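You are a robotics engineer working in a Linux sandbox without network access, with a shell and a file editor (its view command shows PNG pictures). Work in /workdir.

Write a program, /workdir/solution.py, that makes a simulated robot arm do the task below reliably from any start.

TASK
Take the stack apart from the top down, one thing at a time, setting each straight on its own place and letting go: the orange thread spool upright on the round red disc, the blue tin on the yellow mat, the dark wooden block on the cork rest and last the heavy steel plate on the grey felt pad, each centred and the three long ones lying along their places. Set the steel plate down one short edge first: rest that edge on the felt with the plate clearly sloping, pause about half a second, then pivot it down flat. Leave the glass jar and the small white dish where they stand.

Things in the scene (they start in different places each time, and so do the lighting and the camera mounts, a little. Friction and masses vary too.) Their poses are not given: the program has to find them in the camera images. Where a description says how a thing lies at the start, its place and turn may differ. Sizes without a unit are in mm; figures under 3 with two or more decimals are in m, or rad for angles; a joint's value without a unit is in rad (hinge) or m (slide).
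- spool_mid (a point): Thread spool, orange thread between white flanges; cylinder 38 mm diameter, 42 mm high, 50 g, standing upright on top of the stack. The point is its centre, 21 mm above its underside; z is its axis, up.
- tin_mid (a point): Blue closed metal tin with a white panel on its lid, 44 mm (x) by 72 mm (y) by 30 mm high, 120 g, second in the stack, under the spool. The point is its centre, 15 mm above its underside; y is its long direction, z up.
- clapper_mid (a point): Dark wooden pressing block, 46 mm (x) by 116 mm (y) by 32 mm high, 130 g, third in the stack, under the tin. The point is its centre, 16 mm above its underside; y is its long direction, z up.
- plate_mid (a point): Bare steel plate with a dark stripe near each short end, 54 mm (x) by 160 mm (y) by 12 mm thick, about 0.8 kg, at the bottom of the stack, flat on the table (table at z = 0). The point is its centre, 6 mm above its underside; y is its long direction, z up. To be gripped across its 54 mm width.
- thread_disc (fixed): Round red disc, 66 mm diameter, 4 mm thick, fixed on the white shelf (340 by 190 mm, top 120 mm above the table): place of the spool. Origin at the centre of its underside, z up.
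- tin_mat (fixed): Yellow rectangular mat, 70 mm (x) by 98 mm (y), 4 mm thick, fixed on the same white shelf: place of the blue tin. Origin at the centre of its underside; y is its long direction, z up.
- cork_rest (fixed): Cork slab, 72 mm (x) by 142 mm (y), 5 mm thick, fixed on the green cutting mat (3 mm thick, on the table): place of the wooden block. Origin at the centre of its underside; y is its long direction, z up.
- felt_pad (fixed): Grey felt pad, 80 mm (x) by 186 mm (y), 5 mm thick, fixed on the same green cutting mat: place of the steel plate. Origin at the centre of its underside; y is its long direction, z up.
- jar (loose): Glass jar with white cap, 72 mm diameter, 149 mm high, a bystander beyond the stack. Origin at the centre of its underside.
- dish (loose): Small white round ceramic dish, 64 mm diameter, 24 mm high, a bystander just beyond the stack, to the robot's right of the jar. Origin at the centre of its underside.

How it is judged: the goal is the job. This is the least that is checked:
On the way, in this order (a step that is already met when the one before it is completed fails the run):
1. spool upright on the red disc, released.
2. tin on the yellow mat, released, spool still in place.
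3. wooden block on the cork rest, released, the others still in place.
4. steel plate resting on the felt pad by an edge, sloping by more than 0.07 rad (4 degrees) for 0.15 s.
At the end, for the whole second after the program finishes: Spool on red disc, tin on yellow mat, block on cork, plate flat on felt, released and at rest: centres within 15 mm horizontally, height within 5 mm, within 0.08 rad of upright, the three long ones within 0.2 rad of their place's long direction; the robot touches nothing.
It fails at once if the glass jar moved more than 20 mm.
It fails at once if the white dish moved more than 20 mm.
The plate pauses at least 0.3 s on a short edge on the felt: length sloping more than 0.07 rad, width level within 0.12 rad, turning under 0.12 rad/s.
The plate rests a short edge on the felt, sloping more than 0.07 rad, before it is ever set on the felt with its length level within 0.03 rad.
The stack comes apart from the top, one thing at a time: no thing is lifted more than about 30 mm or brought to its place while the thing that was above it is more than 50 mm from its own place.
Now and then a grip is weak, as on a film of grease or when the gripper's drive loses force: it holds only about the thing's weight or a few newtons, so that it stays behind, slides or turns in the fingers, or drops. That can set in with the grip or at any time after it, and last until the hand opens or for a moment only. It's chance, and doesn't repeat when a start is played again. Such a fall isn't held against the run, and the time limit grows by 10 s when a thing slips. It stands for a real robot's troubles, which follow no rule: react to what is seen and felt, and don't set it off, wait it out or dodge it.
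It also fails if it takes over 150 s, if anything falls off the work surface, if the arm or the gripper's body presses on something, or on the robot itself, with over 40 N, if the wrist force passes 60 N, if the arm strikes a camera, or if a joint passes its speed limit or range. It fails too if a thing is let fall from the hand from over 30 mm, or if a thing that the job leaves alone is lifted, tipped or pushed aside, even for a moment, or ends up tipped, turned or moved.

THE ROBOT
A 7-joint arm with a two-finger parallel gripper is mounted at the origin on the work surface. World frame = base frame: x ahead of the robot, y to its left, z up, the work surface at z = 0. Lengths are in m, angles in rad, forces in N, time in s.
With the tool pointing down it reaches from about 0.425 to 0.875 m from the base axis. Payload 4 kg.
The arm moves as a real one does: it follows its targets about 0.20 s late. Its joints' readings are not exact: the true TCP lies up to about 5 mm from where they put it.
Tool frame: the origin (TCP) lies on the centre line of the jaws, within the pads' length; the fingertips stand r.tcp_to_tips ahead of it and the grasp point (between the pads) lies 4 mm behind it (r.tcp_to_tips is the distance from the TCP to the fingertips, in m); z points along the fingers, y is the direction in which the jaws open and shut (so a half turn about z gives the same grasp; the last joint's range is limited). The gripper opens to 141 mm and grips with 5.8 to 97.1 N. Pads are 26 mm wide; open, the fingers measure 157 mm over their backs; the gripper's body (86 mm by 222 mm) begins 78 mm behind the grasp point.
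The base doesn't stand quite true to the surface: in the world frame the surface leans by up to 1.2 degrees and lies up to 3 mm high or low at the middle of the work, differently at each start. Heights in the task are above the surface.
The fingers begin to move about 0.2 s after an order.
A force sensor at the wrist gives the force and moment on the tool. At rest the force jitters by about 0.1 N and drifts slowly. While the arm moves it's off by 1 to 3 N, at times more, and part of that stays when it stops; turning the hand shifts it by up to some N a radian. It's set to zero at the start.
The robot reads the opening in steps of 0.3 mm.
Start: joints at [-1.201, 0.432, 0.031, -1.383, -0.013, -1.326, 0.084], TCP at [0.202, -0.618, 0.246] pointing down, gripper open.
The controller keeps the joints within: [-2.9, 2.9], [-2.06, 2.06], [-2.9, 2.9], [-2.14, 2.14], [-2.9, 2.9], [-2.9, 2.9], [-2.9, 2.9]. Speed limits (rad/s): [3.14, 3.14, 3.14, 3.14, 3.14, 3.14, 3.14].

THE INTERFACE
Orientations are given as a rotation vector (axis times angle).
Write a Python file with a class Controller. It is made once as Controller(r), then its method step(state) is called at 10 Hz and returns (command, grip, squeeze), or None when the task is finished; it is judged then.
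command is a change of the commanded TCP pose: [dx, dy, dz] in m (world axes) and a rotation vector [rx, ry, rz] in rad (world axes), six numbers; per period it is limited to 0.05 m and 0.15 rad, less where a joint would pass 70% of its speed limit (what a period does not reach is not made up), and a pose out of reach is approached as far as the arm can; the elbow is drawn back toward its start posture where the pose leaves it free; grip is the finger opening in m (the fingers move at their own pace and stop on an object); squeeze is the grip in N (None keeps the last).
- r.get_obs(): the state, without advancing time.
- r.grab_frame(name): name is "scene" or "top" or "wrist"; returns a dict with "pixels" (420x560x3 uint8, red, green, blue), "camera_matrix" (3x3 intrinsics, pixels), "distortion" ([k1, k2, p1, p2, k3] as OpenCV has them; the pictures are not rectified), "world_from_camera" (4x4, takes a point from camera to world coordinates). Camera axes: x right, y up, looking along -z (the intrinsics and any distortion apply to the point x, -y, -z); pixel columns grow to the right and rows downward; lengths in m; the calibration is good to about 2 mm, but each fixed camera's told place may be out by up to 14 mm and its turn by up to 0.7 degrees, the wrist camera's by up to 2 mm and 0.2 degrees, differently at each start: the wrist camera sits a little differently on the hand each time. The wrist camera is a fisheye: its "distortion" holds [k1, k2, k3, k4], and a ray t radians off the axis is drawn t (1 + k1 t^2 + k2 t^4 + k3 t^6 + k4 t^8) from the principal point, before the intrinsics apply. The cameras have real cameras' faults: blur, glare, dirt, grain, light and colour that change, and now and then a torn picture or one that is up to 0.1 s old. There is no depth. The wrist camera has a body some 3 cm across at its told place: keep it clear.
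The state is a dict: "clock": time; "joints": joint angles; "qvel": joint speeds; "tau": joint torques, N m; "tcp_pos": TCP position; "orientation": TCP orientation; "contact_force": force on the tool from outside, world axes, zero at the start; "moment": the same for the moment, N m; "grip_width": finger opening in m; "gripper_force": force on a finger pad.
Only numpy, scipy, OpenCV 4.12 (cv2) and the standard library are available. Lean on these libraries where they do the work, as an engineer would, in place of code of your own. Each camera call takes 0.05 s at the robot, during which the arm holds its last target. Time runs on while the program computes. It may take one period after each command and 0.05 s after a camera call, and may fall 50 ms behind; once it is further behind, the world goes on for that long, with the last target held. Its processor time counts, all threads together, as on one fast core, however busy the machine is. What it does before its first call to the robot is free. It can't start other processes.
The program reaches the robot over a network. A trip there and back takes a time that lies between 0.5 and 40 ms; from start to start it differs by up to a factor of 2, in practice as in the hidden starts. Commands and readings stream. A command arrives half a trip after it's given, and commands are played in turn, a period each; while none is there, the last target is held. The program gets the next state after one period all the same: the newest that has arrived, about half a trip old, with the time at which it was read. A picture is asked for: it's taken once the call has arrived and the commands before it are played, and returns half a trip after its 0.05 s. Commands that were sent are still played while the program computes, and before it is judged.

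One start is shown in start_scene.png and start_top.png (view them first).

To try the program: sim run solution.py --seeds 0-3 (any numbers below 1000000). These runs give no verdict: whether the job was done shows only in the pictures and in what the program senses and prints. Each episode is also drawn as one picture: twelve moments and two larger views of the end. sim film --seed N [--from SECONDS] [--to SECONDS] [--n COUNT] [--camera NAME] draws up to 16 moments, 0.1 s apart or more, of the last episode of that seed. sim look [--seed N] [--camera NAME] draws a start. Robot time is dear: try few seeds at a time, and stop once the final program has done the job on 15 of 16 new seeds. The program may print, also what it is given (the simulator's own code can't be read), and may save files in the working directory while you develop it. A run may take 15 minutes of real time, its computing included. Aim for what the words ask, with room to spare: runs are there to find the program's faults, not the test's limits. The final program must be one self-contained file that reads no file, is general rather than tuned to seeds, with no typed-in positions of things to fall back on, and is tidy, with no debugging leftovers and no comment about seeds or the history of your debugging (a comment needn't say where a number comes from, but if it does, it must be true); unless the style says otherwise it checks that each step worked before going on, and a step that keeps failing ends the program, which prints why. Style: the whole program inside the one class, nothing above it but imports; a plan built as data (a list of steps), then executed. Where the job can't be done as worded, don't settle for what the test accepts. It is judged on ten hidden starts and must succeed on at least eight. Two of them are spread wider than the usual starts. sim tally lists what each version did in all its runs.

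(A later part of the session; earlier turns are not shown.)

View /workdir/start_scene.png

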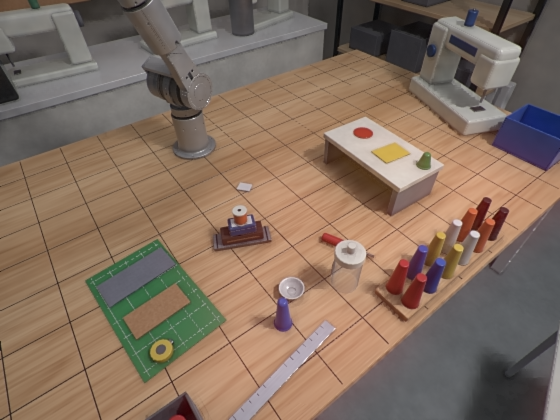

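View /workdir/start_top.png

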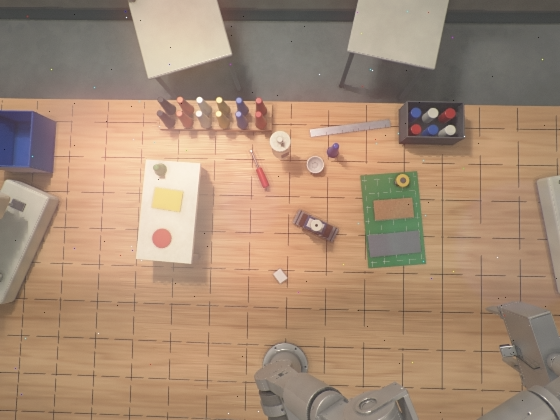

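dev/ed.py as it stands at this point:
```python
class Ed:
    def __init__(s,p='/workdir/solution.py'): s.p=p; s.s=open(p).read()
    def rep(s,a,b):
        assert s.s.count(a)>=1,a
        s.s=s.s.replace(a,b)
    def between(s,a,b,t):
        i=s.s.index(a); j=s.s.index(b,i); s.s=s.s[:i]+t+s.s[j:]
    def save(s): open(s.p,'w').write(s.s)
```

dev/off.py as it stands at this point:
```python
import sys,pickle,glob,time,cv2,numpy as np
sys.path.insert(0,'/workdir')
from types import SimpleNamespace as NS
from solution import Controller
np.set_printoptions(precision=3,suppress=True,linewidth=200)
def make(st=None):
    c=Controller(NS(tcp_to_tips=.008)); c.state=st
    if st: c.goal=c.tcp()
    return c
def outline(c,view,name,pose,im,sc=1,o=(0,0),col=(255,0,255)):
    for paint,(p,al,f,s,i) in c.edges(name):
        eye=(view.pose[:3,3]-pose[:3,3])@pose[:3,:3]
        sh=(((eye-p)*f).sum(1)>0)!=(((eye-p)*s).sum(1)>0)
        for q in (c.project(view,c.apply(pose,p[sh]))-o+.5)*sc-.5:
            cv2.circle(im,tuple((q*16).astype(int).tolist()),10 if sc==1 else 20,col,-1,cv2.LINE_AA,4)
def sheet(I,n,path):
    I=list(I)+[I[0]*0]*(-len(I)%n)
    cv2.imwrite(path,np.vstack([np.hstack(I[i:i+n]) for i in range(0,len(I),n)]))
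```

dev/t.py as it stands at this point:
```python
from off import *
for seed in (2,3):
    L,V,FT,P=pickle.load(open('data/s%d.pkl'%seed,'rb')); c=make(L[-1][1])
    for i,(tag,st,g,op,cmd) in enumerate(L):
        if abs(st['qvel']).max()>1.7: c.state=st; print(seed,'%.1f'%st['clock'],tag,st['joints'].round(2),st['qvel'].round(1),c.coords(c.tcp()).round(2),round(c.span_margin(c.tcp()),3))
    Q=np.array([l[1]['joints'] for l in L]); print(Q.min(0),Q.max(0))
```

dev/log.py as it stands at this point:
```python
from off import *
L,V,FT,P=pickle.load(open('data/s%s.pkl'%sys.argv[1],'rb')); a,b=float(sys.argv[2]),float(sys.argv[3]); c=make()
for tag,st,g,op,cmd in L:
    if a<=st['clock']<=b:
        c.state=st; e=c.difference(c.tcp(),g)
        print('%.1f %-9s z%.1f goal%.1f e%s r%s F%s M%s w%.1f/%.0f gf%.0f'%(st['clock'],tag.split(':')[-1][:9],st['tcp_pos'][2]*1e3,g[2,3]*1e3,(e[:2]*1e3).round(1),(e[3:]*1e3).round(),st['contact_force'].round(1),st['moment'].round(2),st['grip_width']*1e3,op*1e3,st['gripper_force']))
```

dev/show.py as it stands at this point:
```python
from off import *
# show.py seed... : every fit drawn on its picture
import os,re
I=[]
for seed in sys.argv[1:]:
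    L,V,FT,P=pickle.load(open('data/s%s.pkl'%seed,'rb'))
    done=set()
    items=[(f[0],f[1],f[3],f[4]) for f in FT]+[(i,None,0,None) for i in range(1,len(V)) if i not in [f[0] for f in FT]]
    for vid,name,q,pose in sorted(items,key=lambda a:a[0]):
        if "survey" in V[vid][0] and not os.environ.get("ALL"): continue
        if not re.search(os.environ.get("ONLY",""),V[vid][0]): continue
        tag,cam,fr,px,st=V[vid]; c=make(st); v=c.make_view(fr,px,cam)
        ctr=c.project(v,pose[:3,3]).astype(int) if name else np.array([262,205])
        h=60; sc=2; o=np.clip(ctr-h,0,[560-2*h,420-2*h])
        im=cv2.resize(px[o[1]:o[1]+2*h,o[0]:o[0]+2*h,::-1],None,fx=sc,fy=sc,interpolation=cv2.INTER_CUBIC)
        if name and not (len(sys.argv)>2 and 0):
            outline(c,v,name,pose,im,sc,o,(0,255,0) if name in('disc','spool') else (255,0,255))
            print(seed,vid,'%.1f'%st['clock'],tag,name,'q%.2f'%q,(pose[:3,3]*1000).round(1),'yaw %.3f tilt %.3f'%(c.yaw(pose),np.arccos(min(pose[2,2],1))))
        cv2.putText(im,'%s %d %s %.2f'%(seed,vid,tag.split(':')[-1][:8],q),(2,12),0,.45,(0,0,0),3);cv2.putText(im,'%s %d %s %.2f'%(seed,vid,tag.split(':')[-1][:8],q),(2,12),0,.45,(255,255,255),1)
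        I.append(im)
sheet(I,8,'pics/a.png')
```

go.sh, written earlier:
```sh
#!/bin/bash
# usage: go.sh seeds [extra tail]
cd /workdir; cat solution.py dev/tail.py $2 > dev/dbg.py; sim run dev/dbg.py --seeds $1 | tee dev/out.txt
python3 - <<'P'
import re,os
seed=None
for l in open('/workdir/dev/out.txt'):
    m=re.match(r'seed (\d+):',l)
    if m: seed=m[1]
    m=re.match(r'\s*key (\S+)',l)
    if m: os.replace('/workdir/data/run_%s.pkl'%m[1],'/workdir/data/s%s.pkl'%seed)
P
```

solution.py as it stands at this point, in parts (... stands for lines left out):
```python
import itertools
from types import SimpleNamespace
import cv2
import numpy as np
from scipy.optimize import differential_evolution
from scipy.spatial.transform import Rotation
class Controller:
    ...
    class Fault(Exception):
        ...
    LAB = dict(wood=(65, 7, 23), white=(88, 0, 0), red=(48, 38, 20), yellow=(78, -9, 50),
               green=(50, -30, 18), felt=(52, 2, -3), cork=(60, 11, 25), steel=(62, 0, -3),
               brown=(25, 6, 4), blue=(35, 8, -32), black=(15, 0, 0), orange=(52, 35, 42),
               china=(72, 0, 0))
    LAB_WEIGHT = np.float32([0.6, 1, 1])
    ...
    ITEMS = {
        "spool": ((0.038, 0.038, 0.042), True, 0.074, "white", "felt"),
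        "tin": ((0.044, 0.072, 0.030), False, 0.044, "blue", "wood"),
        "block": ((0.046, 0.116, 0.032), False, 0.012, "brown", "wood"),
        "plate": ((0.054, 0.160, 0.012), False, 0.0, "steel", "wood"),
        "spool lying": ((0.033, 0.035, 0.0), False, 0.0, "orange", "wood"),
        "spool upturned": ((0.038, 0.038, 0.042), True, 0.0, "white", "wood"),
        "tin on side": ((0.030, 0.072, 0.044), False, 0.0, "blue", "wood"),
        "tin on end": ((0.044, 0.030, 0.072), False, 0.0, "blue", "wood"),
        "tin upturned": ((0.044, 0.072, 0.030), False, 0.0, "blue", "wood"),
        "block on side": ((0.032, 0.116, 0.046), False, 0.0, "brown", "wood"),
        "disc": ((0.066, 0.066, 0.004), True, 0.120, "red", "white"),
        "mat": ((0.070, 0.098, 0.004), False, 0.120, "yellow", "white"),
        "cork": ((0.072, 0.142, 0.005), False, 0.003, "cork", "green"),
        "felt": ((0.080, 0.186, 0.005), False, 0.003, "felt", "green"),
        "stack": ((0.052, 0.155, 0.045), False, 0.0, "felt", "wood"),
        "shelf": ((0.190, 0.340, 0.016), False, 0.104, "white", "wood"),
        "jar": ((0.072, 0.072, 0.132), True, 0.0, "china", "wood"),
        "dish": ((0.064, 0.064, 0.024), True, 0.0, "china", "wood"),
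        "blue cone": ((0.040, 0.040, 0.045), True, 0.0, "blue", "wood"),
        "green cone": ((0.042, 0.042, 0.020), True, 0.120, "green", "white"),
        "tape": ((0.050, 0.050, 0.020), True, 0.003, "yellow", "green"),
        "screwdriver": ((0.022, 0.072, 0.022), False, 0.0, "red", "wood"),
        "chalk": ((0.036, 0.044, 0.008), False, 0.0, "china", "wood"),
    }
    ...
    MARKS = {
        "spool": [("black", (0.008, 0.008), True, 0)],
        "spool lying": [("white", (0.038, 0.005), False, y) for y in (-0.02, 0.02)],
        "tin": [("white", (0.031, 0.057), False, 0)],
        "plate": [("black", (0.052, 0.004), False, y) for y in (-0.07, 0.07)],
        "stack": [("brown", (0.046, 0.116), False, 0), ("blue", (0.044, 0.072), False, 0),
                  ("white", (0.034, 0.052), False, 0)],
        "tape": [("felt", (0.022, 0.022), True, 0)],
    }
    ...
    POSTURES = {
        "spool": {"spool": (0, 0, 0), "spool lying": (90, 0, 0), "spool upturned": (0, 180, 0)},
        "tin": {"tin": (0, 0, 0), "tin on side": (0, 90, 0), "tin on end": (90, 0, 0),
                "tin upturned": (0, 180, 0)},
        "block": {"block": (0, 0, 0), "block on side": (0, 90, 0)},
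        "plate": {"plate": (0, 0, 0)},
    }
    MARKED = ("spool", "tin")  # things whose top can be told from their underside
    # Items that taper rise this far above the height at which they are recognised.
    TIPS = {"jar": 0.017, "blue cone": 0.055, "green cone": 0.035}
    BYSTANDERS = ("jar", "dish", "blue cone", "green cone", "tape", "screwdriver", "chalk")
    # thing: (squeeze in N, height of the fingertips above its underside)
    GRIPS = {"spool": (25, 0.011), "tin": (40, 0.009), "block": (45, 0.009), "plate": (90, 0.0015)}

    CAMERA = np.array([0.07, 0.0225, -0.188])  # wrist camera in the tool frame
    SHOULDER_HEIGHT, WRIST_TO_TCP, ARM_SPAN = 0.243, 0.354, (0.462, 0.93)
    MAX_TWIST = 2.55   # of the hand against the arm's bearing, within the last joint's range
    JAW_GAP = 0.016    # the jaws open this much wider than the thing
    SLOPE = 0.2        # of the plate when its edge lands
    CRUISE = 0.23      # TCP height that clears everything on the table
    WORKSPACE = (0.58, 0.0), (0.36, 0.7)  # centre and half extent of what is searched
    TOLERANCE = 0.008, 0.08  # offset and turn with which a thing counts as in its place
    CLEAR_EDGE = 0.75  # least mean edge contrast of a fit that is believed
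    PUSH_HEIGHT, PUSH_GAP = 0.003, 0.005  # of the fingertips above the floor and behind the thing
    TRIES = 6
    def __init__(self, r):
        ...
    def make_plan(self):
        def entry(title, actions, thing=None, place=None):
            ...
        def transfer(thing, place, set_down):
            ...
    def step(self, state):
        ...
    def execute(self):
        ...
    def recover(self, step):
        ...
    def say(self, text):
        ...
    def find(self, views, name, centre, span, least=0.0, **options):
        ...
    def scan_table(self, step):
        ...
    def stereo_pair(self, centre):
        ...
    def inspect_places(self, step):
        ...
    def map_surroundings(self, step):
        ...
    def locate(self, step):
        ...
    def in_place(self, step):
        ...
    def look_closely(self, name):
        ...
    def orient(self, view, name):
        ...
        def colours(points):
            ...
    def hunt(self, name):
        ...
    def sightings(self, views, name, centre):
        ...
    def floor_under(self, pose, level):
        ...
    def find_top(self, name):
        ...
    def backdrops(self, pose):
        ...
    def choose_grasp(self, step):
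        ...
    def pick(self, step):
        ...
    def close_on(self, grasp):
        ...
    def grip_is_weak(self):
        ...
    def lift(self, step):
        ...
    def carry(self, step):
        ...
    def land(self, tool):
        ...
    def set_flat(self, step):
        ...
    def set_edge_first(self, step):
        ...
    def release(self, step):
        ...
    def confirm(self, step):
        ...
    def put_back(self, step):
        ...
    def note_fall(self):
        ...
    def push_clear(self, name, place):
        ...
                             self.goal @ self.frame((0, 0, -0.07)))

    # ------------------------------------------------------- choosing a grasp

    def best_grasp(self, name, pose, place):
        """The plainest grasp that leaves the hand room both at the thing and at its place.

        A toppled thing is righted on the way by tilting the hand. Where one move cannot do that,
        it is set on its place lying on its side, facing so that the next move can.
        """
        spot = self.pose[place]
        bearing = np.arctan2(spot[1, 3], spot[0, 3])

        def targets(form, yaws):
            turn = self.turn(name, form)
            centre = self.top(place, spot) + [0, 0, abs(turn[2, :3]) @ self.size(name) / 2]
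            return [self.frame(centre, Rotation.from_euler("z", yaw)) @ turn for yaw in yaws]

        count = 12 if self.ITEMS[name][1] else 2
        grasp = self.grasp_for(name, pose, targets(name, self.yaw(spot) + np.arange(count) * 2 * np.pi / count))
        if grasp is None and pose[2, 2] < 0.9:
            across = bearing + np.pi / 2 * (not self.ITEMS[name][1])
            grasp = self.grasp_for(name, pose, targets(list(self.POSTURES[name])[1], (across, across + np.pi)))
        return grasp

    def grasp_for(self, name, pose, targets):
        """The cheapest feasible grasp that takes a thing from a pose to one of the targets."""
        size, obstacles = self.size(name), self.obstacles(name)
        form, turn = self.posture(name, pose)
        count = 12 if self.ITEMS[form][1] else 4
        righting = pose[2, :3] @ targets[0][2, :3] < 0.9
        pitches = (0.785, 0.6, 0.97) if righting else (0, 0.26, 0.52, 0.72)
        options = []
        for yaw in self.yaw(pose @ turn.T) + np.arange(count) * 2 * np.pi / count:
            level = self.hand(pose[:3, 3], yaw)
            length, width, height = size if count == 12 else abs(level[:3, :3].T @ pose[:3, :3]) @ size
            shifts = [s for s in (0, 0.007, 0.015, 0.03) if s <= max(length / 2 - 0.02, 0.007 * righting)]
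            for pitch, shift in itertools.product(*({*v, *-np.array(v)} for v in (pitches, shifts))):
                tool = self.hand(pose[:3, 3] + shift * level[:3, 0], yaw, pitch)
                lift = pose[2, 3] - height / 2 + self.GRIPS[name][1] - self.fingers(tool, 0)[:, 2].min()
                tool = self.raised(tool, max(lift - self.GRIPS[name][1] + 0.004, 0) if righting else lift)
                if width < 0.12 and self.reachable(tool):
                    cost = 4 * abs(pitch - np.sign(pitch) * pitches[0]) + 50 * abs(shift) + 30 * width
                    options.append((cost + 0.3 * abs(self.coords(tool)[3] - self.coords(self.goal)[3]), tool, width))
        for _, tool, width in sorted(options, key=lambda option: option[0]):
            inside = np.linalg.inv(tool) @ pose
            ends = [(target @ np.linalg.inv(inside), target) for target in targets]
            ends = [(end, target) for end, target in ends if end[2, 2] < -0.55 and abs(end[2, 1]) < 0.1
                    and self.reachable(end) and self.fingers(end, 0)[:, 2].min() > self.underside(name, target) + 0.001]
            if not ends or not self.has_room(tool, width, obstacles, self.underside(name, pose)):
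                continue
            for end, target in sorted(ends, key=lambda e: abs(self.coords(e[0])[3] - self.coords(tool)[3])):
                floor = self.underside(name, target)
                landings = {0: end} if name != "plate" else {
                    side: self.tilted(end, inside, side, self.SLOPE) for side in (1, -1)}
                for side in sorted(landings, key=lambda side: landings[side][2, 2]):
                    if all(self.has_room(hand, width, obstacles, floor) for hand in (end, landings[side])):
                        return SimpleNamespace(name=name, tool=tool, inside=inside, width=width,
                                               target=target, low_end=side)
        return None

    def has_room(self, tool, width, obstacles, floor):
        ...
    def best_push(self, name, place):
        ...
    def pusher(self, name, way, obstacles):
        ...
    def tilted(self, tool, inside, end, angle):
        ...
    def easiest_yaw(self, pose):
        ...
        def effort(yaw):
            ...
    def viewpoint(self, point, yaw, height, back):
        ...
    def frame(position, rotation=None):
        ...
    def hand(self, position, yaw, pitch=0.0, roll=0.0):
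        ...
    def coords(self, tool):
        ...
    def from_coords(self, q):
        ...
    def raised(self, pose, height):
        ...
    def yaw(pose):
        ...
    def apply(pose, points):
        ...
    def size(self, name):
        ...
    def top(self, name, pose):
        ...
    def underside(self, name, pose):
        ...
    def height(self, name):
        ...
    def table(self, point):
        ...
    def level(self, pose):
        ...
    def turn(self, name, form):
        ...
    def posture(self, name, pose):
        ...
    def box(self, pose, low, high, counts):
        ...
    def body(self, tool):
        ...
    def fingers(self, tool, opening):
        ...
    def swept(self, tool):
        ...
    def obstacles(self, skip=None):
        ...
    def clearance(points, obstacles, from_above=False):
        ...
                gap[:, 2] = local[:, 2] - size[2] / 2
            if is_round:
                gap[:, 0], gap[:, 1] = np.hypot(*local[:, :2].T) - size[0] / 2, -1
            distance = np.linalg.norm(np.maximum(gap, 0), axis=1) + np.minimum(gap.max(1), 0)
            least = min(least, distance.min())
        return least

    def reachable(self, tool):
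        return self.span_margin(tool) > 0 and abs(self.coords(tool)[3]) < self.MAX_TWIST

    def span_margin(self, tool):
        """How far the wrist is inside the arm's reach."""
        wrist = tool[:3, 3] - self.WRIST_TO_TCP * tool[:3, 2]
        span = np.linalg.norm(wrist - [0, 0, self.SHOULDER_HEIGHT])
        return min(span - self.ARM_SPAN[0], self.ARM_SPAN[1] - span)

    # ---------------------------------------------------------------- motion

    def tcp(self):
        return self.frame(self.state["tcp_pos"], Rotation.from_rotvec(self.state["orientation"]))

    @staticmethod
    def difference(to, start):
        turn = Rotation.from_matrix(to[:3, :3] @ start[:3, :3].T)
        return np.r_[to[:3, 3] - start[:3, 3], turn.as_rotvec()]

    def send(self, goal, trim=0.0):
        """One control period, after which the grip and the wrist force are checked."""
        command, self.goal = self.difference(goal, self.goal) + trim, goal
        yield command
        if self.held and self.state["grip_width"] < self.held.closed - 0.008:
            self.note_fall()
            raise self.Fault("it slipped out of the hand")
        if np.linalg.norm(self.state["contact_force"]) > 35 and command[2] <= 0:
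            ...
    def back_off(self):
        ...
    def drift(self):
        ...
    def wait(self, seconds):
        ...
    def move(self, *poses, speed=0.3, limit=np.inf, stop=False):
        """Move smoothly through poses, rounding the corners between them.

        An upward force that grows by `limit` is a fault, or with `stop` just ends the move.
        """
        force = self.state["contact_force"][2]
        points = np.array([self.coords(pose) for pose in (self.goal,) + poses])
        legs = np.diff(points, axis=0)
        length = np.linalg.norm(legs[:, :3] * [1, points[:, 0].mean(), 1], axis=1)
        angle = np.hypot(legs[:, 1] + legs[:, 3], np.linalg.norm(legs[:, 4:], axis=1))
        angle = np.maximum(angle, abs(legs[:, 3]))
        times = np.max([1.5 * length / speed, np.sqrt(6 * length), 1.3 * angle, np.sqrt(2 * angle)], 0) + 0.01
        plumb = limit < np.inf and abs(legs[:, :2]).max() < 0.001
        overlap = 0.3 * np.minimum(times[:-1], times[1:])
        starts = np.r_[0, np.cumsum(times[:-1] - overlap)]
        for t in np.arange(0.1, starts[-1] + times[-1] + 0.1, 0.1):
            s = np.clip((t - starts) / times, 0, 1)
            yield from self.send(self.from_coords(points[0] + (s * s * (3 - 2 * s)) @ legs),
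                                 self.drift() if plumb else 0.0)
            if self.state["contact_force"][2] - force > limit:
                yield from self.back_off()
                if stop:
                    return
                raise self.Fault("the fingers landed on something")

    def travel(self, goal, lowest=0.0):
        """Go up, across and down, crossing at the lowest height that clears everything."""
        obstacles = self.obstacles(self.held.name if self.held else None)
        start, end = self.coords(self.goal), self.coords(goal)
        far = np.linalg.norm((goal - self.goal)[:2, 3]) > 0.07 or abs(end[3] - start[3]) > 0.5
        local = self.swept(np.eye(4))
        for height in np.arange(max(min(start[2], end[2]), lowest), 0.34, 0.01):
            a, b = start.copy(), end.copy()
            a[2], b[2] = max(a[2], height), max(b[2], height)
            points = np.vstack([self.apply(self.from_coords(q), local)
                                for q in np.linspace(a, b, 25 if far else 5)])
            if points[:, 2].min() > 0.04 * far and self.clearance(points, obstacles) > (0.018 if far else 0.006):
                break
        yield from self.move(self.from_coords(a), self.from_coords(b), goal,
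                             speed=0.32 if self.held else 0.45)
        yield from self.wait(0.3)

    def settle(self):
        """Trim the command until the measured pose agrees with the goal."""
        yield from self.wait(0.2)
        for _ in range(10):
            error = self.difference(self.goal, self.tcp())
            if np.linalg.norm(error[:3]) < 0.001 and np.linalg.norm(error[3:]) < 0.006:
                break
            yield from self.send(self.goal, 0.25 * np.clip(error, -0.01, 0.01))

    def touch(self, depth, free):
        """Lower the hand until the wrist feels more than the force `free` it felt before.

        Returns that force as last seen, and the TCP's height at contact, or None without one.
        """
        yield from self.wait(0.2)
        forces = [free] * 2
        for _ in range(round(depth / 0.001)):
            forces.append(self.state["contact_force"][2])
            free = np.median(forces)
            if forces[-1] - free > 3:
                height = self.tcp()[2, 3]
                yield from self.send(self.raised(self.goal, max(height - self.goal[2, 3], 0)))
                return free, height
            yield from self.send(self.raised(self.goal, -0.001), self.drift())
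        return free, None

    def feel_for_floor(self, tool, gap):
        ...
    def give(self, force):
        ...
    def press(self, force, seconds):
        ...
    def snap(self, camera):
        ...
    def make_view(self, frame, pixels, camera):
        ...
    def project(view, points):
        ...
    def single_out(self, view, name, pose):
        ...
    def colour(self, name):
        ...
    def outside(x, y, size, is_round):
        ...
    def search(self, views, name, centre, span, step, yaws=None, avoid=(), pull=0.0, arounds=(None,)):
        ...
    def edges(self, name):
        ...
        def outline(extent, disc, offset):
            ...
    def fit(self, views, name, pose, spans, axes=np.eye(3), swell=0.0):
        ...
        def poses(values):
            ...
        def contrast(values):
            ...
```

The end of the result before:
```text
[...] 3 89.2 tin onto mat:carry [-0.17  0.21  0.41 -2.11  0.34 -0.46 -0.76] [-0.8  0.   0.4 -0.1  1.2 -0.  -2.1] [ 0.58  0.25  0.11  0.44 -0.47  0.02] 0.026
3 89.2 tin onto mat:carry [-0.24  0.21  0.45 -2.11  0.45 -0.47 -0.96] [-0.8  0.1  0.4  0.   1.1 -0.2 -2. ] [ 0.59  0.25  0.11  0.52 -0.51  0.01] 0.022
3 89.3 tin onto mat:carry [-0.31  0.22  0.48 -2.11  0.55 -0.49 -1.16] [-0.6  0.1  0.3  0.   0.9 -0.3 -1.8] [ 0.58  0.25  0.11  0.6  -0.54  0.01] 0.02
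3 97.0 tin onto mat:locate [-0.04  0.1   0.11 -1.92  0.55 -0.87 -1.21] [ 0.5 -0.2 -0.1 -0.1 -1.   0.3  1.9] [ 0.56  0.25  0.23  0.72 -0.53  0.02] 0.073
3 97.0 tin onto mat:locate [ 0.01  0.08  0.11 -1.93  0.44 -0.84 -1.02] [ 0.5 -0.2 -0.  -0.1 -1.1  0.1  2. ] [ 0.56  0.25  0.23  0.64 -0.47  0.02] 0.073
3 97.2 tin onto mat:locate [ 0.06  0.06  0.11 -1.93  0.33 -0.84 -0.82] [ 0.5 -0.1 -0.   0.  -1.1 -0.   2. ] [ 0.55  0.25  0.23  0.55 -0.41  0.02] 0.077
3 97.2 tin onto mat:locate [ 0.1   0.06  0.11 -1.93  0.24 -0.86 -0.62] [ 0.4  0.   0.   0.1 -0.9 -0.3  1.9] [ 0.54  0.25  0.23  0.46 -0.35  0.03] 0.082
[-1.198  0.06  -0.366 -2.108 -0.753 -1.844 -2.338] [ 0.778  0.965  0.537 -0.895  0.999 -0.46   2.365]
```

```bash
cd /workdir; python3 - <<'E'
import sys; sys.path.insert(0,'dev')
from ed import Ed
e=Ed()
e.between('''        A toppled thing is righted''','''    def grasp_for(''','''        A toppled thing is righted on the way by tilting the hand. Where one move cannot do it all,
        it is first set on its place upright but askew, or else on its side and facing so that the
        next move can right it.
        """
        spot = self.pose[place]

        def grasp_to(turn, yaw, count):
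            centre = self.top(place, spot) + [0, 0, abs(turn[2, :3]) @ self.size(name) / 2]
            yaws = yaw + np.arange(count) * 2 * np.pi / count
            return self.grasp_for(name, pose, [self.frame(centre, Rotation.from_euler("z", y)) @ turn for y in yaws])

        is_round = self.ITEMS[name][1]
        grasp = grasp_to(np.eye(4), self.yaw(spot), 12 if is_round else 2)
        if grasp is None and pose[2, 2] < 0.9:
            side = self.turn(name, list(self.POSTURES[name])[1])
            side = max((side, side.T), key=lambda turn: turn[2, :3] @ pose[2, :3])
            across = np.arctan2(spot[1, 3], spot[0, 3]) + np.pi / 2 * (not is_round)
            grasp = grasp_to(np.eye(4), across, 12)
            if grasp is None and (np.linalg.norm((pose - spot)[:2, 3]) > 0.015 or pose[2, 2] < -0.9):
                grasp = grasp_to(side, across, 2)
        return grasp

''')
e.rep('''        angle = np.hypot(legs[:, 1] + legs[:, 3], np.linalg.norm(legs[:, 4:], axis=1))
        angle = np.maximum(angle, abs(legs[:, 3]))
''','''        angle = np.maximum(abs(legs[:, 1] + legs[:, 3]), abs(legs[:, 3])) + 1.3 * abs(legs[:, 4:]).sum(1)
        angle *= 1 + np.minimum(abs(points[1:, 4]), abs(points[:-1, 4]))
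''')
e.between("    def reachable(","    # ----",'''    def reachable(self, tool):
        return (self.span_margin(tool) > 0 and abs(self.coords(tool)[3]) < self.MAX_TWIST
                and self.wrist_bend(tool) > 0.35)

    def wrist(self, tool):
        """The wrist's position as seen from the shoulder."""
        return tool[:3, 3] - self.WRIST_TO_TCP * tool[:3, 2] - [0, 0, self.SHOULDER_HEIGHT]

    def span_margin(self, tool):
        """How far the wrist is inside the arm's reach."""
        span = np.linalg.norm(self.wrist(tool))
        return min(span - self.ARM_SPAN[0], self.ARM_SPAN[1] - span)

    def wrist_bend(self, tool):
        """The angle between forearm and hand with the elbow up; a straight wrist is singular."""
        wrist = self.wrist(tool)
        span, out = np.linalg.norm(wrist), np.hypot(*wrist[:2])
        slope = np.arctan2(wrist[2], out) - np.arccos(
            (span ** 2 + self.FOREARM ** 2 - self.UPPER_ARM ** 2) / (2 * span * self.FOREARM))
        return np.arccos(np.r_[wrist[:2] / out * np.cos(slope), np.sin(slope)] @ tool[:3, 2])

''')
e.rep("    SHOULDER_HEIGHT, WRIST_TO_TCP, ARM_SPAN = 0.243, 0.354, (0.462, 0.93)\n","    SHOULDER_HEIGHT, UPPER_ARM, FOREARM, WRIST_TO_TCP = 0.243, 0.513, 0.444, 0.354\n    ARM_SPAN = 0.462, 0.93  # least and greatest distance from shoulder to wrist\n")
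e.between("    def travel(","    def touch(",'''    def travel(self, goal, lowest=0.0):
        """Go up, across and down, crossing at the lowest height that clears everything.

        A tilted hand that would swing the wrist out of reach crosses upright.
        """
        obstacles = self.obstacles(self.held.name if self.held else None)
        start, end = self.coords(self.goal), self.coords(goal)
        far = np.linalg.norm((goal - self.goal)[:2, 3]) > 0.07 or abs(end[3] - start[3]) > 0.5
        local = self.swept(np.eye(4))
        upright = np.array([1, 1, 1, 1, 0, 0])
        for height in np.arange(max(min(start[2], end[2]), lowest), 0.34, 0.01):
            a, b = start.copy(), end.copy()
            a[2], b[2] = max(a[2], height), max(b[2], height)
            route = [a, b]
            poses = [self.from_coords(q) for q in np.linspace(a, b, 25 if far else 6)]
            if max(abs(a[4]), abs(b[4])) > 0.1 and not all(map(self.reachable, poses[1:-1])):
                route = [a, a * upright, b * upright, b]
                poses = [self.from_coords(q) for leg in zip(route, route[1:]) for q in np.linspace(*leg, 14)]
            points = np.vstack([self.apply(pose, local) for pose in poses])
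            if points[:, 2].min() > 0.04 * far and self.clearance(points, obstacles) > (0.018 if far else 0.006):
                break
        yield from self.move(*map(self.from_coords, route), goal, speed=0.32 if self.held else 0.45)
        yield from self.wait(0.3)

    def settle(self):
        """Trim the command until the measured pose agrees with the goal."""
        yield from self.wait(0.2)
        for count in range(30):
            error = self.difference(self.goal, self.tcp())
            slack = 1 if count < 10 else 4
            if np.linalg.norm(error[:3]) < 0.001 * slack and np.linalg.norm(error[3:]) < 0.006 * slack:
                return
            yield from self.send(self.goal, 0.25 * np.clip(error, -0.01, 0.01))
        yield from self.back_off()
        raise self.Fault("the arm does not reach its goal")

''')
e.save()
E
cat > dev/t.py <<'E'
from off import *
L,V,FT,P=pickle.load(open('data/s3.pkl','rb')); c=make(L[-1][1]); c.pose=P; c.belief={k:'exact' for k in c.GRIPS}
t=time.time(); g=c.best_grasp('tin',P['tin'],'mat'); print(time.time()-t, g and (c.coords(g.tool),g.target))
for tag,st,g,op,cmd in L[::60]:
    c.state=st; print(round(st['joints'][5],2),round(c.wrist_bend(c.tcp()),2),end=' | ')
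E
python3 dev/t.py; dev/go.sh 9-10; dev/go.sh 7; dev/go.sh 14
```

```text
0.05021214485168457 (array([ 0.583,  0.278,  0.017, -2.055,  0.6  , -0.   ]), array([[ 0.437, -0.899,  0.   ,  0.6  ],
       [ 0.899,  0.437,  0.   , -0.292],
       [ 0.   ,  0.   ,  1.   ,  0.133],
       [ 0.   ,  0.   ,  0.   ,  1.   ]]))
-1.32 1.33 | -1.19 1.19 | -1.07 1.07 | -1.38 1.48 | -1.55 1.58 | -1.71 1.74 | -0.97 0.97 | -0.86 0.86 | -1.02 1.02 | -1.4 1.4 | -1.22 1.23 | -1.27 1.36 | -1.14 1.13 | -0.9 0.93 | -0.75 0.9 | -0.87 0.87 | -0.78 0.78 | -0.93 0.93 | seed 9: ran (109.08 s, 3.28 s of it while the program computed)
  peaks (forces smoothed over 0.04 s; joint_speed as a share of its limit): {'wrist_N': 14.43, 'joint_speed': 0.36}
  printed:
    [ 14.4 s] survey: done
    [ 27.5 s]   offset [ 1.3 -1.1 24.4] yaw -0.000 q 2.08
    [ 27.5 s] spool onto disc: done
    [ 36.4 s]   grasp pitch 0.00 shift 0.000 width 0.072
    [ 46.5 s]   offset [ 0.1  0.  18.3] yaw 0.007 q 2.18
    [ 46.5 s] tin onto mat: done
    [ 57.0 s]   grasp pitch 0.26 shift 0.001 width 0.116
    [ 69.7 s]   offset [ 2.9  0.3 17.6] yaw 0.007 q 1.11
    [ 69.7 s] block onto cork: done
    [ 72.3 s] no room for the hand: pushing the plate 90 mm clear
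    [107.5 s]   offset [ 4.1 -0.2 13.8] yaw -0.013 q 1.42
    [107.5 s] plate onto felt: done
    key 47804_1719
seed 10: ran (79.11 s, 2.6 s of it while the program computed)
  peaks (forces smoothed over 0.04 s; joint_speed as a share of its limit): {'wrist_N': 17.99, 'joint_speed': 0.35}
  printed:
    [ 13.6 s] survey: done
    [ 27.5 s]   offset [-0.5 -0.2 30.5] yaw 0.500 q 1.68
    [ 27.5 s] spool onto disc: done
    [ 34.7 s]   grasp pitch -0.26 shift -0.001 width 0.044
    [ 42.4 s]   offset [-1.2 -0.5 22.6] yaw -0.001 q 2.44
    [ 42.4 s] tin onto mat: done
    [ 48.5 s]   grasp pitch 0.00 shift 0.030 width 0.046
    [ 56.7 s]   offset [ 1.   0.  25.7] yaw 0.005 q 1.83
    [ 56.7 s] block onto cork: done
    [ 66.2 s]   grasp pitch 0.26 shift 0.002 width 0.054
    [ 77.6 s]   offset [ 0.4  0.3 10.9] yaw -0.010 q 1.42
    [ 77.6 s] plate onto felt: done
    key 50033_-1777
seed 9 drawn, picture: /workdir/pics/film_21_9.png
seed 10 drawn, picture: /workdir/pics/film_21_10.png
2 run
seed 7: ran (81.08 s, 2.52 s of it while the program computed)
  peaks (forces smoothed over 0.04 s; joint_speed as a share of its limit): {'wrist_N': 18.24, 'joint_speed': 0.32}
  printed:
    [ 14.0 s] survey: done
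    [ 20.3 s] weak grip on the spool: gripping again
    [ 29.1 s]   offset [ 0.1  0.5 18.7] yaw -0.502 q 2.09
    [ 29.1 s] spool onto disc: done
    [ 42.7 s]   offset [ 0.7 -0.9 21. ] yaw 0.006 q 2.57
    [ 42.7 s] tin onto mat: done
    [ 49.8 s]   grasp pitch 0.26 shift -0.013 width 0.046
    [ 58.6 s]   offset [-3.5  1.1 18.7] yaw 0.030 q 1.27
    [ 58.6 s] block onto cork: done
    [ 67.9 s]   grasp pitch 0.52 shift -0.002 width 0.054
    [ 79.5 s]   offset [-0.2 -1.1 10. ] yaw -0.001 q 1.46
    [ 79.5 s] plate onto felt: done
    key 42615_-2643
seed 7 drawn, picture: /workdir/pics/film_22_7.png
1 run
seed 14: ran (78.76 s, 2.43 s of it while the program computed)
  peaks (forces smoothed over 0.04 s; joint_speed as a share of its limit): {'wrist_N': 20.96, 'joint_speed': 0.35}
  printed:
    [ 14.3 s] survey: done
    [ 27.0 s]   offset [-0.2 -1.8 28.8] yaw -0.499 q 2.28
    [ 27.0 s] spool onto disc: done
    [ 34.1 s]   grasp pitch 0.26 shift 0.001 width 0.044
    [ 40.9 s]   offset [-1.1  0.5 22.1] yaw 0.001 q 2.29
    [ 40.9 s] tin onto mat: done
    [ 47.7 s]   grasp pitch 0.52 shift 0.003 width 0.046
    [ 55.4 s]   offset [-2.1 -1.3 25.7] yaw -0.011 q 1.35
    [ 55.4 s] block onto cork: done
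    [ 65.5 s]   grasp pitch 0.26 shift -0.013 width 0.054
    [ 77.2 s]   offset [-1.7 -0.1 12.9] yaw 0.006 q 1.52
    [ 77.2 s] plate onto felt: done
    key 46412_2041
seed 14 drawn, picture: /workdir/pics/film_23_14.png
1 run
```

```bash
cd /workdir; sim tally; sim film --seed 9 --from 72 --to 106 --n 16 --camera scene; python3 dev/log.py 9 77 87 | awk 'NR%3==0'| cut -c1-150; python3 dev/log.py 14 68.5 76 | cut -c1-150| awk 'NR%2==0'; python3 dev/show.py 9 14 >/dev/null
```

View /workdir/pics/film_21_9.png

View /workdir/pics/a.png

```text
version 1, dev/probe0.py: 2 runs, on seeds 0-1; peak wrist force 0 N, highest fall 0 mm, largest shift of a thing to be left alone 0 mm
version 2, dev/probe1.py: 3 runs, on seeds 0-1,11; peak wrist force 2 N, highest fall 0 mm, largest shift of a thing to be left alone 0 mm
version 3, dev/dbg.py: 1 runs, on seeds 1; peak wrist force 2 N, highest fall 0 mm, largest shift of a thing to be left alone 0 mm
version 4, dev/dbg.py: 1 runs, on seeds 1; peak wrist force 32 N, highest fall 0 mm, largest shift of a thing to be left alone 0 mm
version 5, dev/dbg.py: 4 runs, on seeds 2-5; peak wrist force 13 N, highest fall 0 mm, largest shift of a thing to be left alone 0 mm
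version 6, dev/dbg.py: 3 runs, on seeds 3-5; peak wrist force 16 N, highest fall 4 mm, largest shift of a thing to be left alone 0 mm
version 7, dev/dbg.py: 1 runs, on seeds 1; peak wrist force 20 N, highest fall 106 mm, largest shift of a thing to be left alone 0 mm
version 8, dev/dbg.py: 1 runs, on seeds 1; peak wrist force 18 N, highest fall 110 mm, largest shift of a thing to be left alone 0 mm
version 9, dev/dbg.py: 1 runs, on seeds 2; peak wrist force 10 N, highest fall 0 mm, largest shift of a thing to be left alone 0 mm
version 10, dev/dbg.py: 2 runs, on seeds 2-3; peak wrist force 11 N, highest fall 0 mm, largest shift of a thing to be left alone 0 mm
version 11, dev/dbg.py: 4 runs, on seeds 7,9-10,14; peak wrist force 21 N, highest fall 0 mm, largest shift of a thing to be left alone 0 mm
The program as it stands hasn't run.
picture: /workdir/pics/part_5_9.png
77.2 choose_gr z68.3 goal64.1 e[2.2 5. ] r[ 17.   5. -22.] F[-5.9  1.5 -1.2] M[ 0.92  0.17 -0.09] w0.3/0 gf0
77.5 choose_gr z66.5 goal64.1 e[0.5 0.7] r[ 4.  2. -2.] F[-5.6  2.  -1.7] M[ 0.91  0.19 -0.07] w0.3/0 gf0
77.8 choose_gr z66.6 goal64.1 e[ 0.5 -0.2] r[1. 1. 1.] F[-5.3  1.8 -1.3] M[ 0.92  0.16 -0.07] w0.3/0 gf0
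78.1 choose_gr z65.4 goal64.1 e[-0.6 -0.2] r[ 2.  2. -0.] F[-5.5  1.3 -2. ] M[ 0.92  0.19 -0.08] w0.3/0 gf0
78.4 choose_gr z64.0 goal62.3 e[-1.5  2. ] r[ 0.  2. -0.] F[-5.6  1.6 -1.5] M[ 0.92  0.18 -0.08] w0.3/0 gf0
78.7 choose_gr z61.7 goal54.5 e[-2.7  9. ] r[ 1. -0. -1.] F[-5.4  1.4 -1.8] M[ 0.92  0.17 -0.09] w0.3/0 gf0
79.0 choose_gr z54.5 goal43.6 e[-3.2 14.2] r[ 1. -1.  0.] F[-6.1  1.6 -1.3] M[ 0.93  0.17 -0.08] w0.3/0 gf0
79.3 choose_gr z44.3 goal33.0 e[-2.4 13.9] r[ 1. -2. -0.] F[-5.3  1.7 -1.7] M[ 0.93  0.2  -0.07] w0.3/0 gf0
79.6 choose_gr z33.9 goal26.0 e[-1.1  9.6] r[ 1. -2. -1.] F[-5.7  1.6 -1.7] M[ 0.94  0.18 -0.08] w0.3/0 gf0
79.9 choose_gr z26.9 goal24.9 e[-0.4 -0.6] r[ 1. -2. -6.] F[-6.   1.3 -2.3] M[ 0.92  0.17 -0.07] w0.3/0 gf0
80.2 choose_gr z25.1 goal23.0 e[ 0.3 -0.8] r[ 0. -1. -2.] F[-5.4  1.5 -1.5] M[ 0.94  0.19 -0.08] w0.3/0 gf0
80.5 choose_gr z22.2 goal16.4 e[0.5 0.8] r[ 0. -0.  2.] F[-5.3  1.5 -1.5] M[ 0.92  0.19 -0.08] w0.3/0 gf0
80.8 choose_gr z16.7 goal15.4 e[0.  0.9] r[ 1. -0. -0.] F[-5.5  1.4 -1.6] M[ 0.92  0.19 -0.08] w0.3/0 gf0
81.1 choose_gr z15.3 goal12.4 e[0.1 0.5] r[ 0. -0.  1.] F[-5.7  1.5 -1.2] M[ 0.92  0.19 -0.07] w0.3/0 gf0
81.4 choose_gr z12.3 goal9.4 e[-0.1  0.2] r[ 0. -0.  1.] F[-5.4  1.6 -1.6] M[ 0.91  0.19 -0.09] w0.3/0 gf0
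81.7 choose_gr z11.1 goal16.8 e[-0.1  0.2] r[-4.  1.  4.] F[-6.5  1.5  6.7] M[-0.27  0.08 -0.24] w0.3/0 gf4
82.0 choose_gr z11.7 goal14.3 e[-1.1  0.1] r[ 1.  0. -1.] F[-5.7  1.2 -1.2] M[ 0.88  0.12 -0.03] w0.3/0 gf0
82.3 choose_gr z13.8 goal14.3 e[-1.2 -0.3] r[ 1.  1. -1.] F[-5.3  1.5 -1.6] M[ 0.93  0.18 -0.08] w0.3/0 gf0
82.6 choose_gr z15.1 goal14.3 e[ 0.4 -2.9] r[ 1. -2. -1.] F[-5.8  1.4 -1.6] M[ 0.93  0.18 -0.08] w0.3/0 gf0
82.9 choose_gr z15.0 goal14.3 e[ 2.1 -7.2] r[ 3. -3.  1.] F[-5.5  1.7 -1.3] M[ 0.92  0.18 -0.08] w0.3/0 gf0
83.2 choose_gr z15.2 goal14.3 e[  2.5 -13.1] r[-1. -1. -1.] F[-4.5 -0.4 -1.4] M[ 0.62  0.04 -0.02] w0.3/0 gf1
83.5 choose_gr z15.0 goal14.3 e[  2.8 -16.3] r[-3. -0. -2.] F[-5.2 -0.8  1.9] M[ 0.04 -0.02 -0.09] w0.3/0 gf2
83.8 choose_gr z14.8 goal14.3 e[  3.3 -17.8] r[-7.  2. -2.] F[-4.  -2.4  4.8] M[-0.54 -0.27 -0.04] w0.3/0 gf4
84.1 choose_gr z14.8 goal14.3 e[  2.8 -18.3] r[-10.   4.  -3.] F[-4.4 -2.1  5. ] M[-0.57 -0.26 -0.05] w0.3/0 gf4
84.4 choose_gr z14.8 goal14.3 e[  2.8 -16.5] r[-10.   3.  -3.] F[-3.7 -1.6  5.3] M[-0.55 -0.27 -0.06] w0.3/0 gf4
84.7 choose_gr z14.7 goal14.3 e[  2.2 -13.6] r[-10.   3.  -3.] F[-4.4 -2.2  5.1] M[-0.52 -0.24 -0.04] w0.3/0 gf3
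85.0 choose_gr z14.7 goal14.3 e[ 1.  -9.4] r[-10.   3.  -3.] F[-4.2 -1.6  4.8] M[-0.52 -0.26 -0.04] w0.3/0 gf3
85.3 choose_gr z14.7 goal14.3 e[-0.6 -4.6] r[-10.   3.  -3.] F[-4.3 -1.3  4.8] M[-0.52 -0.26 -0.03] w0.3/0 gf3
85.6 choose_gr z14.6 goal17.5 e[-1.6 -0.8] r[-9.  3. -3.] F[-4.8 -2.2  6.1] M[-0.81 -0.26 -0.11] w0.3/0 gf4
85.9 choose_gr z15.4 goal34.9 e[ 0.5 -5.7] r[-1.  6.  5.] F[-6.2  1.6 -3.1] M[ 0.88  0.2  -0.1 ] w0.3/0 gf0
86.2 choose_gr z34.7 goal60.2 e[  8.  -33.8] r[-1. -0. -2.] F[-6.3  0.9 -1.2] M[ 0.87  0.17 -0.08] w0.3/0 gf0
86.5 choose_gr z57.7 goal65.5 e[ 3.6 -8. ] r[-1. -2.  8.] F[-5.2  1.9  0. ] M[ 0.91  0.18 -0.08] w0.3/110 gf0
86.8 choose_gr z64.6 goal65.2 e[1.3 1.7] r[-25.  -6.  58.] F[-5.3  1.9 -2.3] M[ 0.95  0.2  -0.08] w6.3/110 gf0
68.6 carry     z61.0 goal49.8 e[ 1.2 -1.7] r[-0.  0. -4.] F[ -0.1  -0.5 -10. ] M[-0.3 -0.   0. ] w53.3/0 gf90
68.8 carry     z51.7 goal49.8 e[ 1.6 -2.2] r[-1.  0. -5.] F[-0.3  0.8 -9.1] M[-0.26  0.03 -0.  ] w53.3/0 gf90
69.0 carry     z49.9 goal49.8 e[ 0.4 -0.6] r[-0.  0. -1.] F[ 0.  -0.4 -9.3] M[-0.34 -0.05 -0.  ] w53.3/0 gf90
69.2 set_edge_ z49.2 goal47.0 e[-0.7 -0.6] r[-1.  1.  0.] F[ 0.1  0.2 -8.8] M[-0.33 -0.02 -0.  ] w53.3/0 gf90
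69.4 set_edge_ z47.7 goal41.3 e[-1.  -0.7] r[-1.  2.  0.] F[ 0.3 -0.5 -8.4] M[-0.34 -0.02 -0.02] w53.3/0 gf90
69.6 set_edge_ z43.8 goal37.1 e[-0.2 -0. ] r[-0.  1.  0.] F[ 0.2 -0.  -8.9] M[-0.32 -0.03  0.  ] w53.3/0 gf90
69.8 set_edge_ z39.5 goal36.8 e[0.9 0.8] r[ 1. -0.  0.] F[ 0.1 -0.1 -8.5] M[-0.32 -0.03 -0.01] w53.3/0 gf90
70.0 set_edge_ z37.5 goal35.8 e[1.1 1. ] r[ 1. -1.  0.] F[-0.2 -0.2 -9.1] M[-0.32 -0.02  0.  ] w53.3/0 gf90
70.2 set_edge_ z36.6 goal33.8 e[1.  0.8] r[ 1. -0.  0.] F[-0.1  0.3 -8.6] M[-0.34 -0.02 -0.01] w53.3/0 gf90
70.4 set_edge_ z35.0 goal31.8 e[0.7 0.6] r[ 1. -0.  0.] F[-0.2  0.2 -9.3] M[-0.33 -0.02  0.  ] w53.3/0 gf90
70.6 set_edge_ z32.8 goal29.8 e[0. 0.] r[0. 0. 0.] F[ 0.2 -0.2 -8.6] M[-0.34 -0.02  0.  ] w53.3/0 gf90
70.8 set_edge_ z30.7 goal27.8 e[-0.2 -0.2] r[0. 0. 0.] F[ 0.   0.1 -8.7] M[-0.32 -0.02 -0.01] w53.3/0 gf90
71.0 set_edge_ z29.2 goal29.2 e[ 0.4 -0.1] r[ 1. -1.  6.] F[-0.1 -1.2 -4.7] M[-0.13  0.08  0.06] w53.3/0 gf90
71.2 set_edge_ z28.4 goal29.6 e[ 0.3 -0. ] r[ 1. -1.  3.] F[-0.7 -1.5 -2.1] M[0.   0.17 0.08] w53.3/0 gf90
71.4 set_edge_ z28.5 goal29.8 e[ 0.1 -0. ] r[ 1. -1.  1.] F[ 0.  -0.5 -3. ] M[ 0.14 -0.02  0.02] w53.3/0 gf90
71.6 set_edge_ z28.6 goal29.8 e[-0.1 -0. ] r[ 1. -1. -0.] F[ 0.2 -0.5 -3. ] M[ 0.16 -0.01  0.  ] w53.3/0 gf90
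71.8 set_edge_ z28.9 goal29.8 e[-0.5 -0.1] r[ 1.  0. -5.] F[ 0.6  0.8 -3.8] M[ 0.3  -0.14 -0.06] w53.3/0 gf90
72.0 set_edge_ z28.9 goal28.8 e[-2.5 -1.6] r[-14.   5.  -2.] F[-1.1 -0.7 -6.8] M[-0.23  0.1   0.  ] w53.0/0 gf90
72.2 set_edge_ z28.9 goal26.5 e[-2.1 -0.1] r[-29.   2.   2.] F[-0.2  0.2 -8.4] M[-0.29  0.08  0.01] w53.0/0 gf90
72.4 set_edge_ z27.4 goal24.2 e[0.9 1.1] r[-31.  -3.   1.] F[-0.7  1.2 -7.5] M[-0.24 -0.02 -0.  ] w53.0/0 gf90
72.6 set_edge_ z24.3 goal22.2 e[0.6 0.3] r[-33.  -1.  -3.] F[ 0.8 -0.2 -4.1] M[-0.07 -0.07 -0.02] w53.0/0 gf90
72.8 set_edge_ z22.7 goal20.2 e[0.5 0.4] r[-31.  -2.  -2.] F[ 0.9  0.3 -6.3] M[-0.18 -0.22 -0.09] w53.0/0 gf90
73.0 set_edge_ z21.0 goal18.1 e[-0.1  0.5] r[-31.  -2.  -1.] F[ 0.5  0.5 -5.2] M[-0.19 -0.19 -0.09] w53.0/0 gf90
73.2 set_edge_ z19.1 goal16.2 e[-0.1  0.5] r[-31.  -2.  -0.] F[ 0.6  0.2 -4.9] M[-0.2 -0.2 -0.1] w53.0/0 gf90
73.4 set_edge_ z17.1 goal14.2 e[-0.1  0.5] r[-31.  -3.   0.] F[ 0.7  0.1 -4.4] M[-0.19 -0.19 -0.12] w53.0/0 gf90
73.6 set_edge_ z15.4 goal12.4 e[-0.1  0.5] r[-31.  -2.   0.] F[ 0.6  0.6 -1.6] M[-0.14 -0.03 -0.09] w53.0/0 gf90
73.8 set_edge_ z15.3 goal12.3 e[-0.1  0.7] r[-30.  -2.   1.] F[-3.2 -1.9 15.8] M[-0.28  0.91  0.06] w53.0/0 gf90
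74.0 set_edge_ z15.3 goal13.4 e[-0.1  0.8] r[-20.  -1.   1.] F[-4.4 -2.8 20.3] M[-0.41  1.19  0.1 ] w53.0/0 gf90
74.2 set_edge_ z15.4 goal15.4 e[-0.1  0.7] r[-4. -0.  1.] F[-3.3 -0.8 15.9] M[-0.46  0.96  0.05] w53.0/0 gf90
74.4 set_edge_ z15.5 goal16.2 e[-0.2  0.7] r[ 0. -1.  3.] F[-0.7  0.2  4.8] M[-0.84  0.29 -0.05] w53.0/0 gf90
74.6 set_edge_ z15.7 goal16.5 e[-0.2  0.7] r[ 1. -1.  3.] F[-0.1  1.6  1.9] M[-0.73  0.08 -0.01] w53.0/0 gf90
74.8 release   z15.7 goal16.5 e[-0.4  0.7] r[-1. -3.  5.] F[1.1 1.6 0.9] M[-0.72 -0.17 -0.03] w53.0/70 gf90
75.0 release   z15.8 goal16.5 e[-2.7  0. ] r[0. 5. 0.] F[-2.6 -0.5  1.6] M[-0.47  0.22  0.08] w58.9/70 gf0
75.2 release   z15.8 goal16.5 e[-0.7 -3.2] r[-2.  3. -4.] F[0.5 0.3 0.2] M[-0.42 -0.06 -0.01] w69.8/70 gf0
75.4 release   z16.5 goal29.3 e[-0.8 -0.9] r[ 0.  2. -2.] F[-0.  -0.1 -0.5] M[-0.37 -0.01 -0.  ] w69.8/70 gf0
75.6 release   z21.3 goal42.7 e[-0.7 -0.1] r[ 1.  2. -1.] F[-0.2  0.7 -0.2] M[-0.37 -0.01  0.01] w69.8/70 gf0
75.8 confirm   z35.3 goal43.4 e[-0.1 -1.3] r[ 8.  1. -0.] F[-0.  -0.5  0.2] M[-0.37 -0.01 -0.  ] w69.8/110 gf0
```

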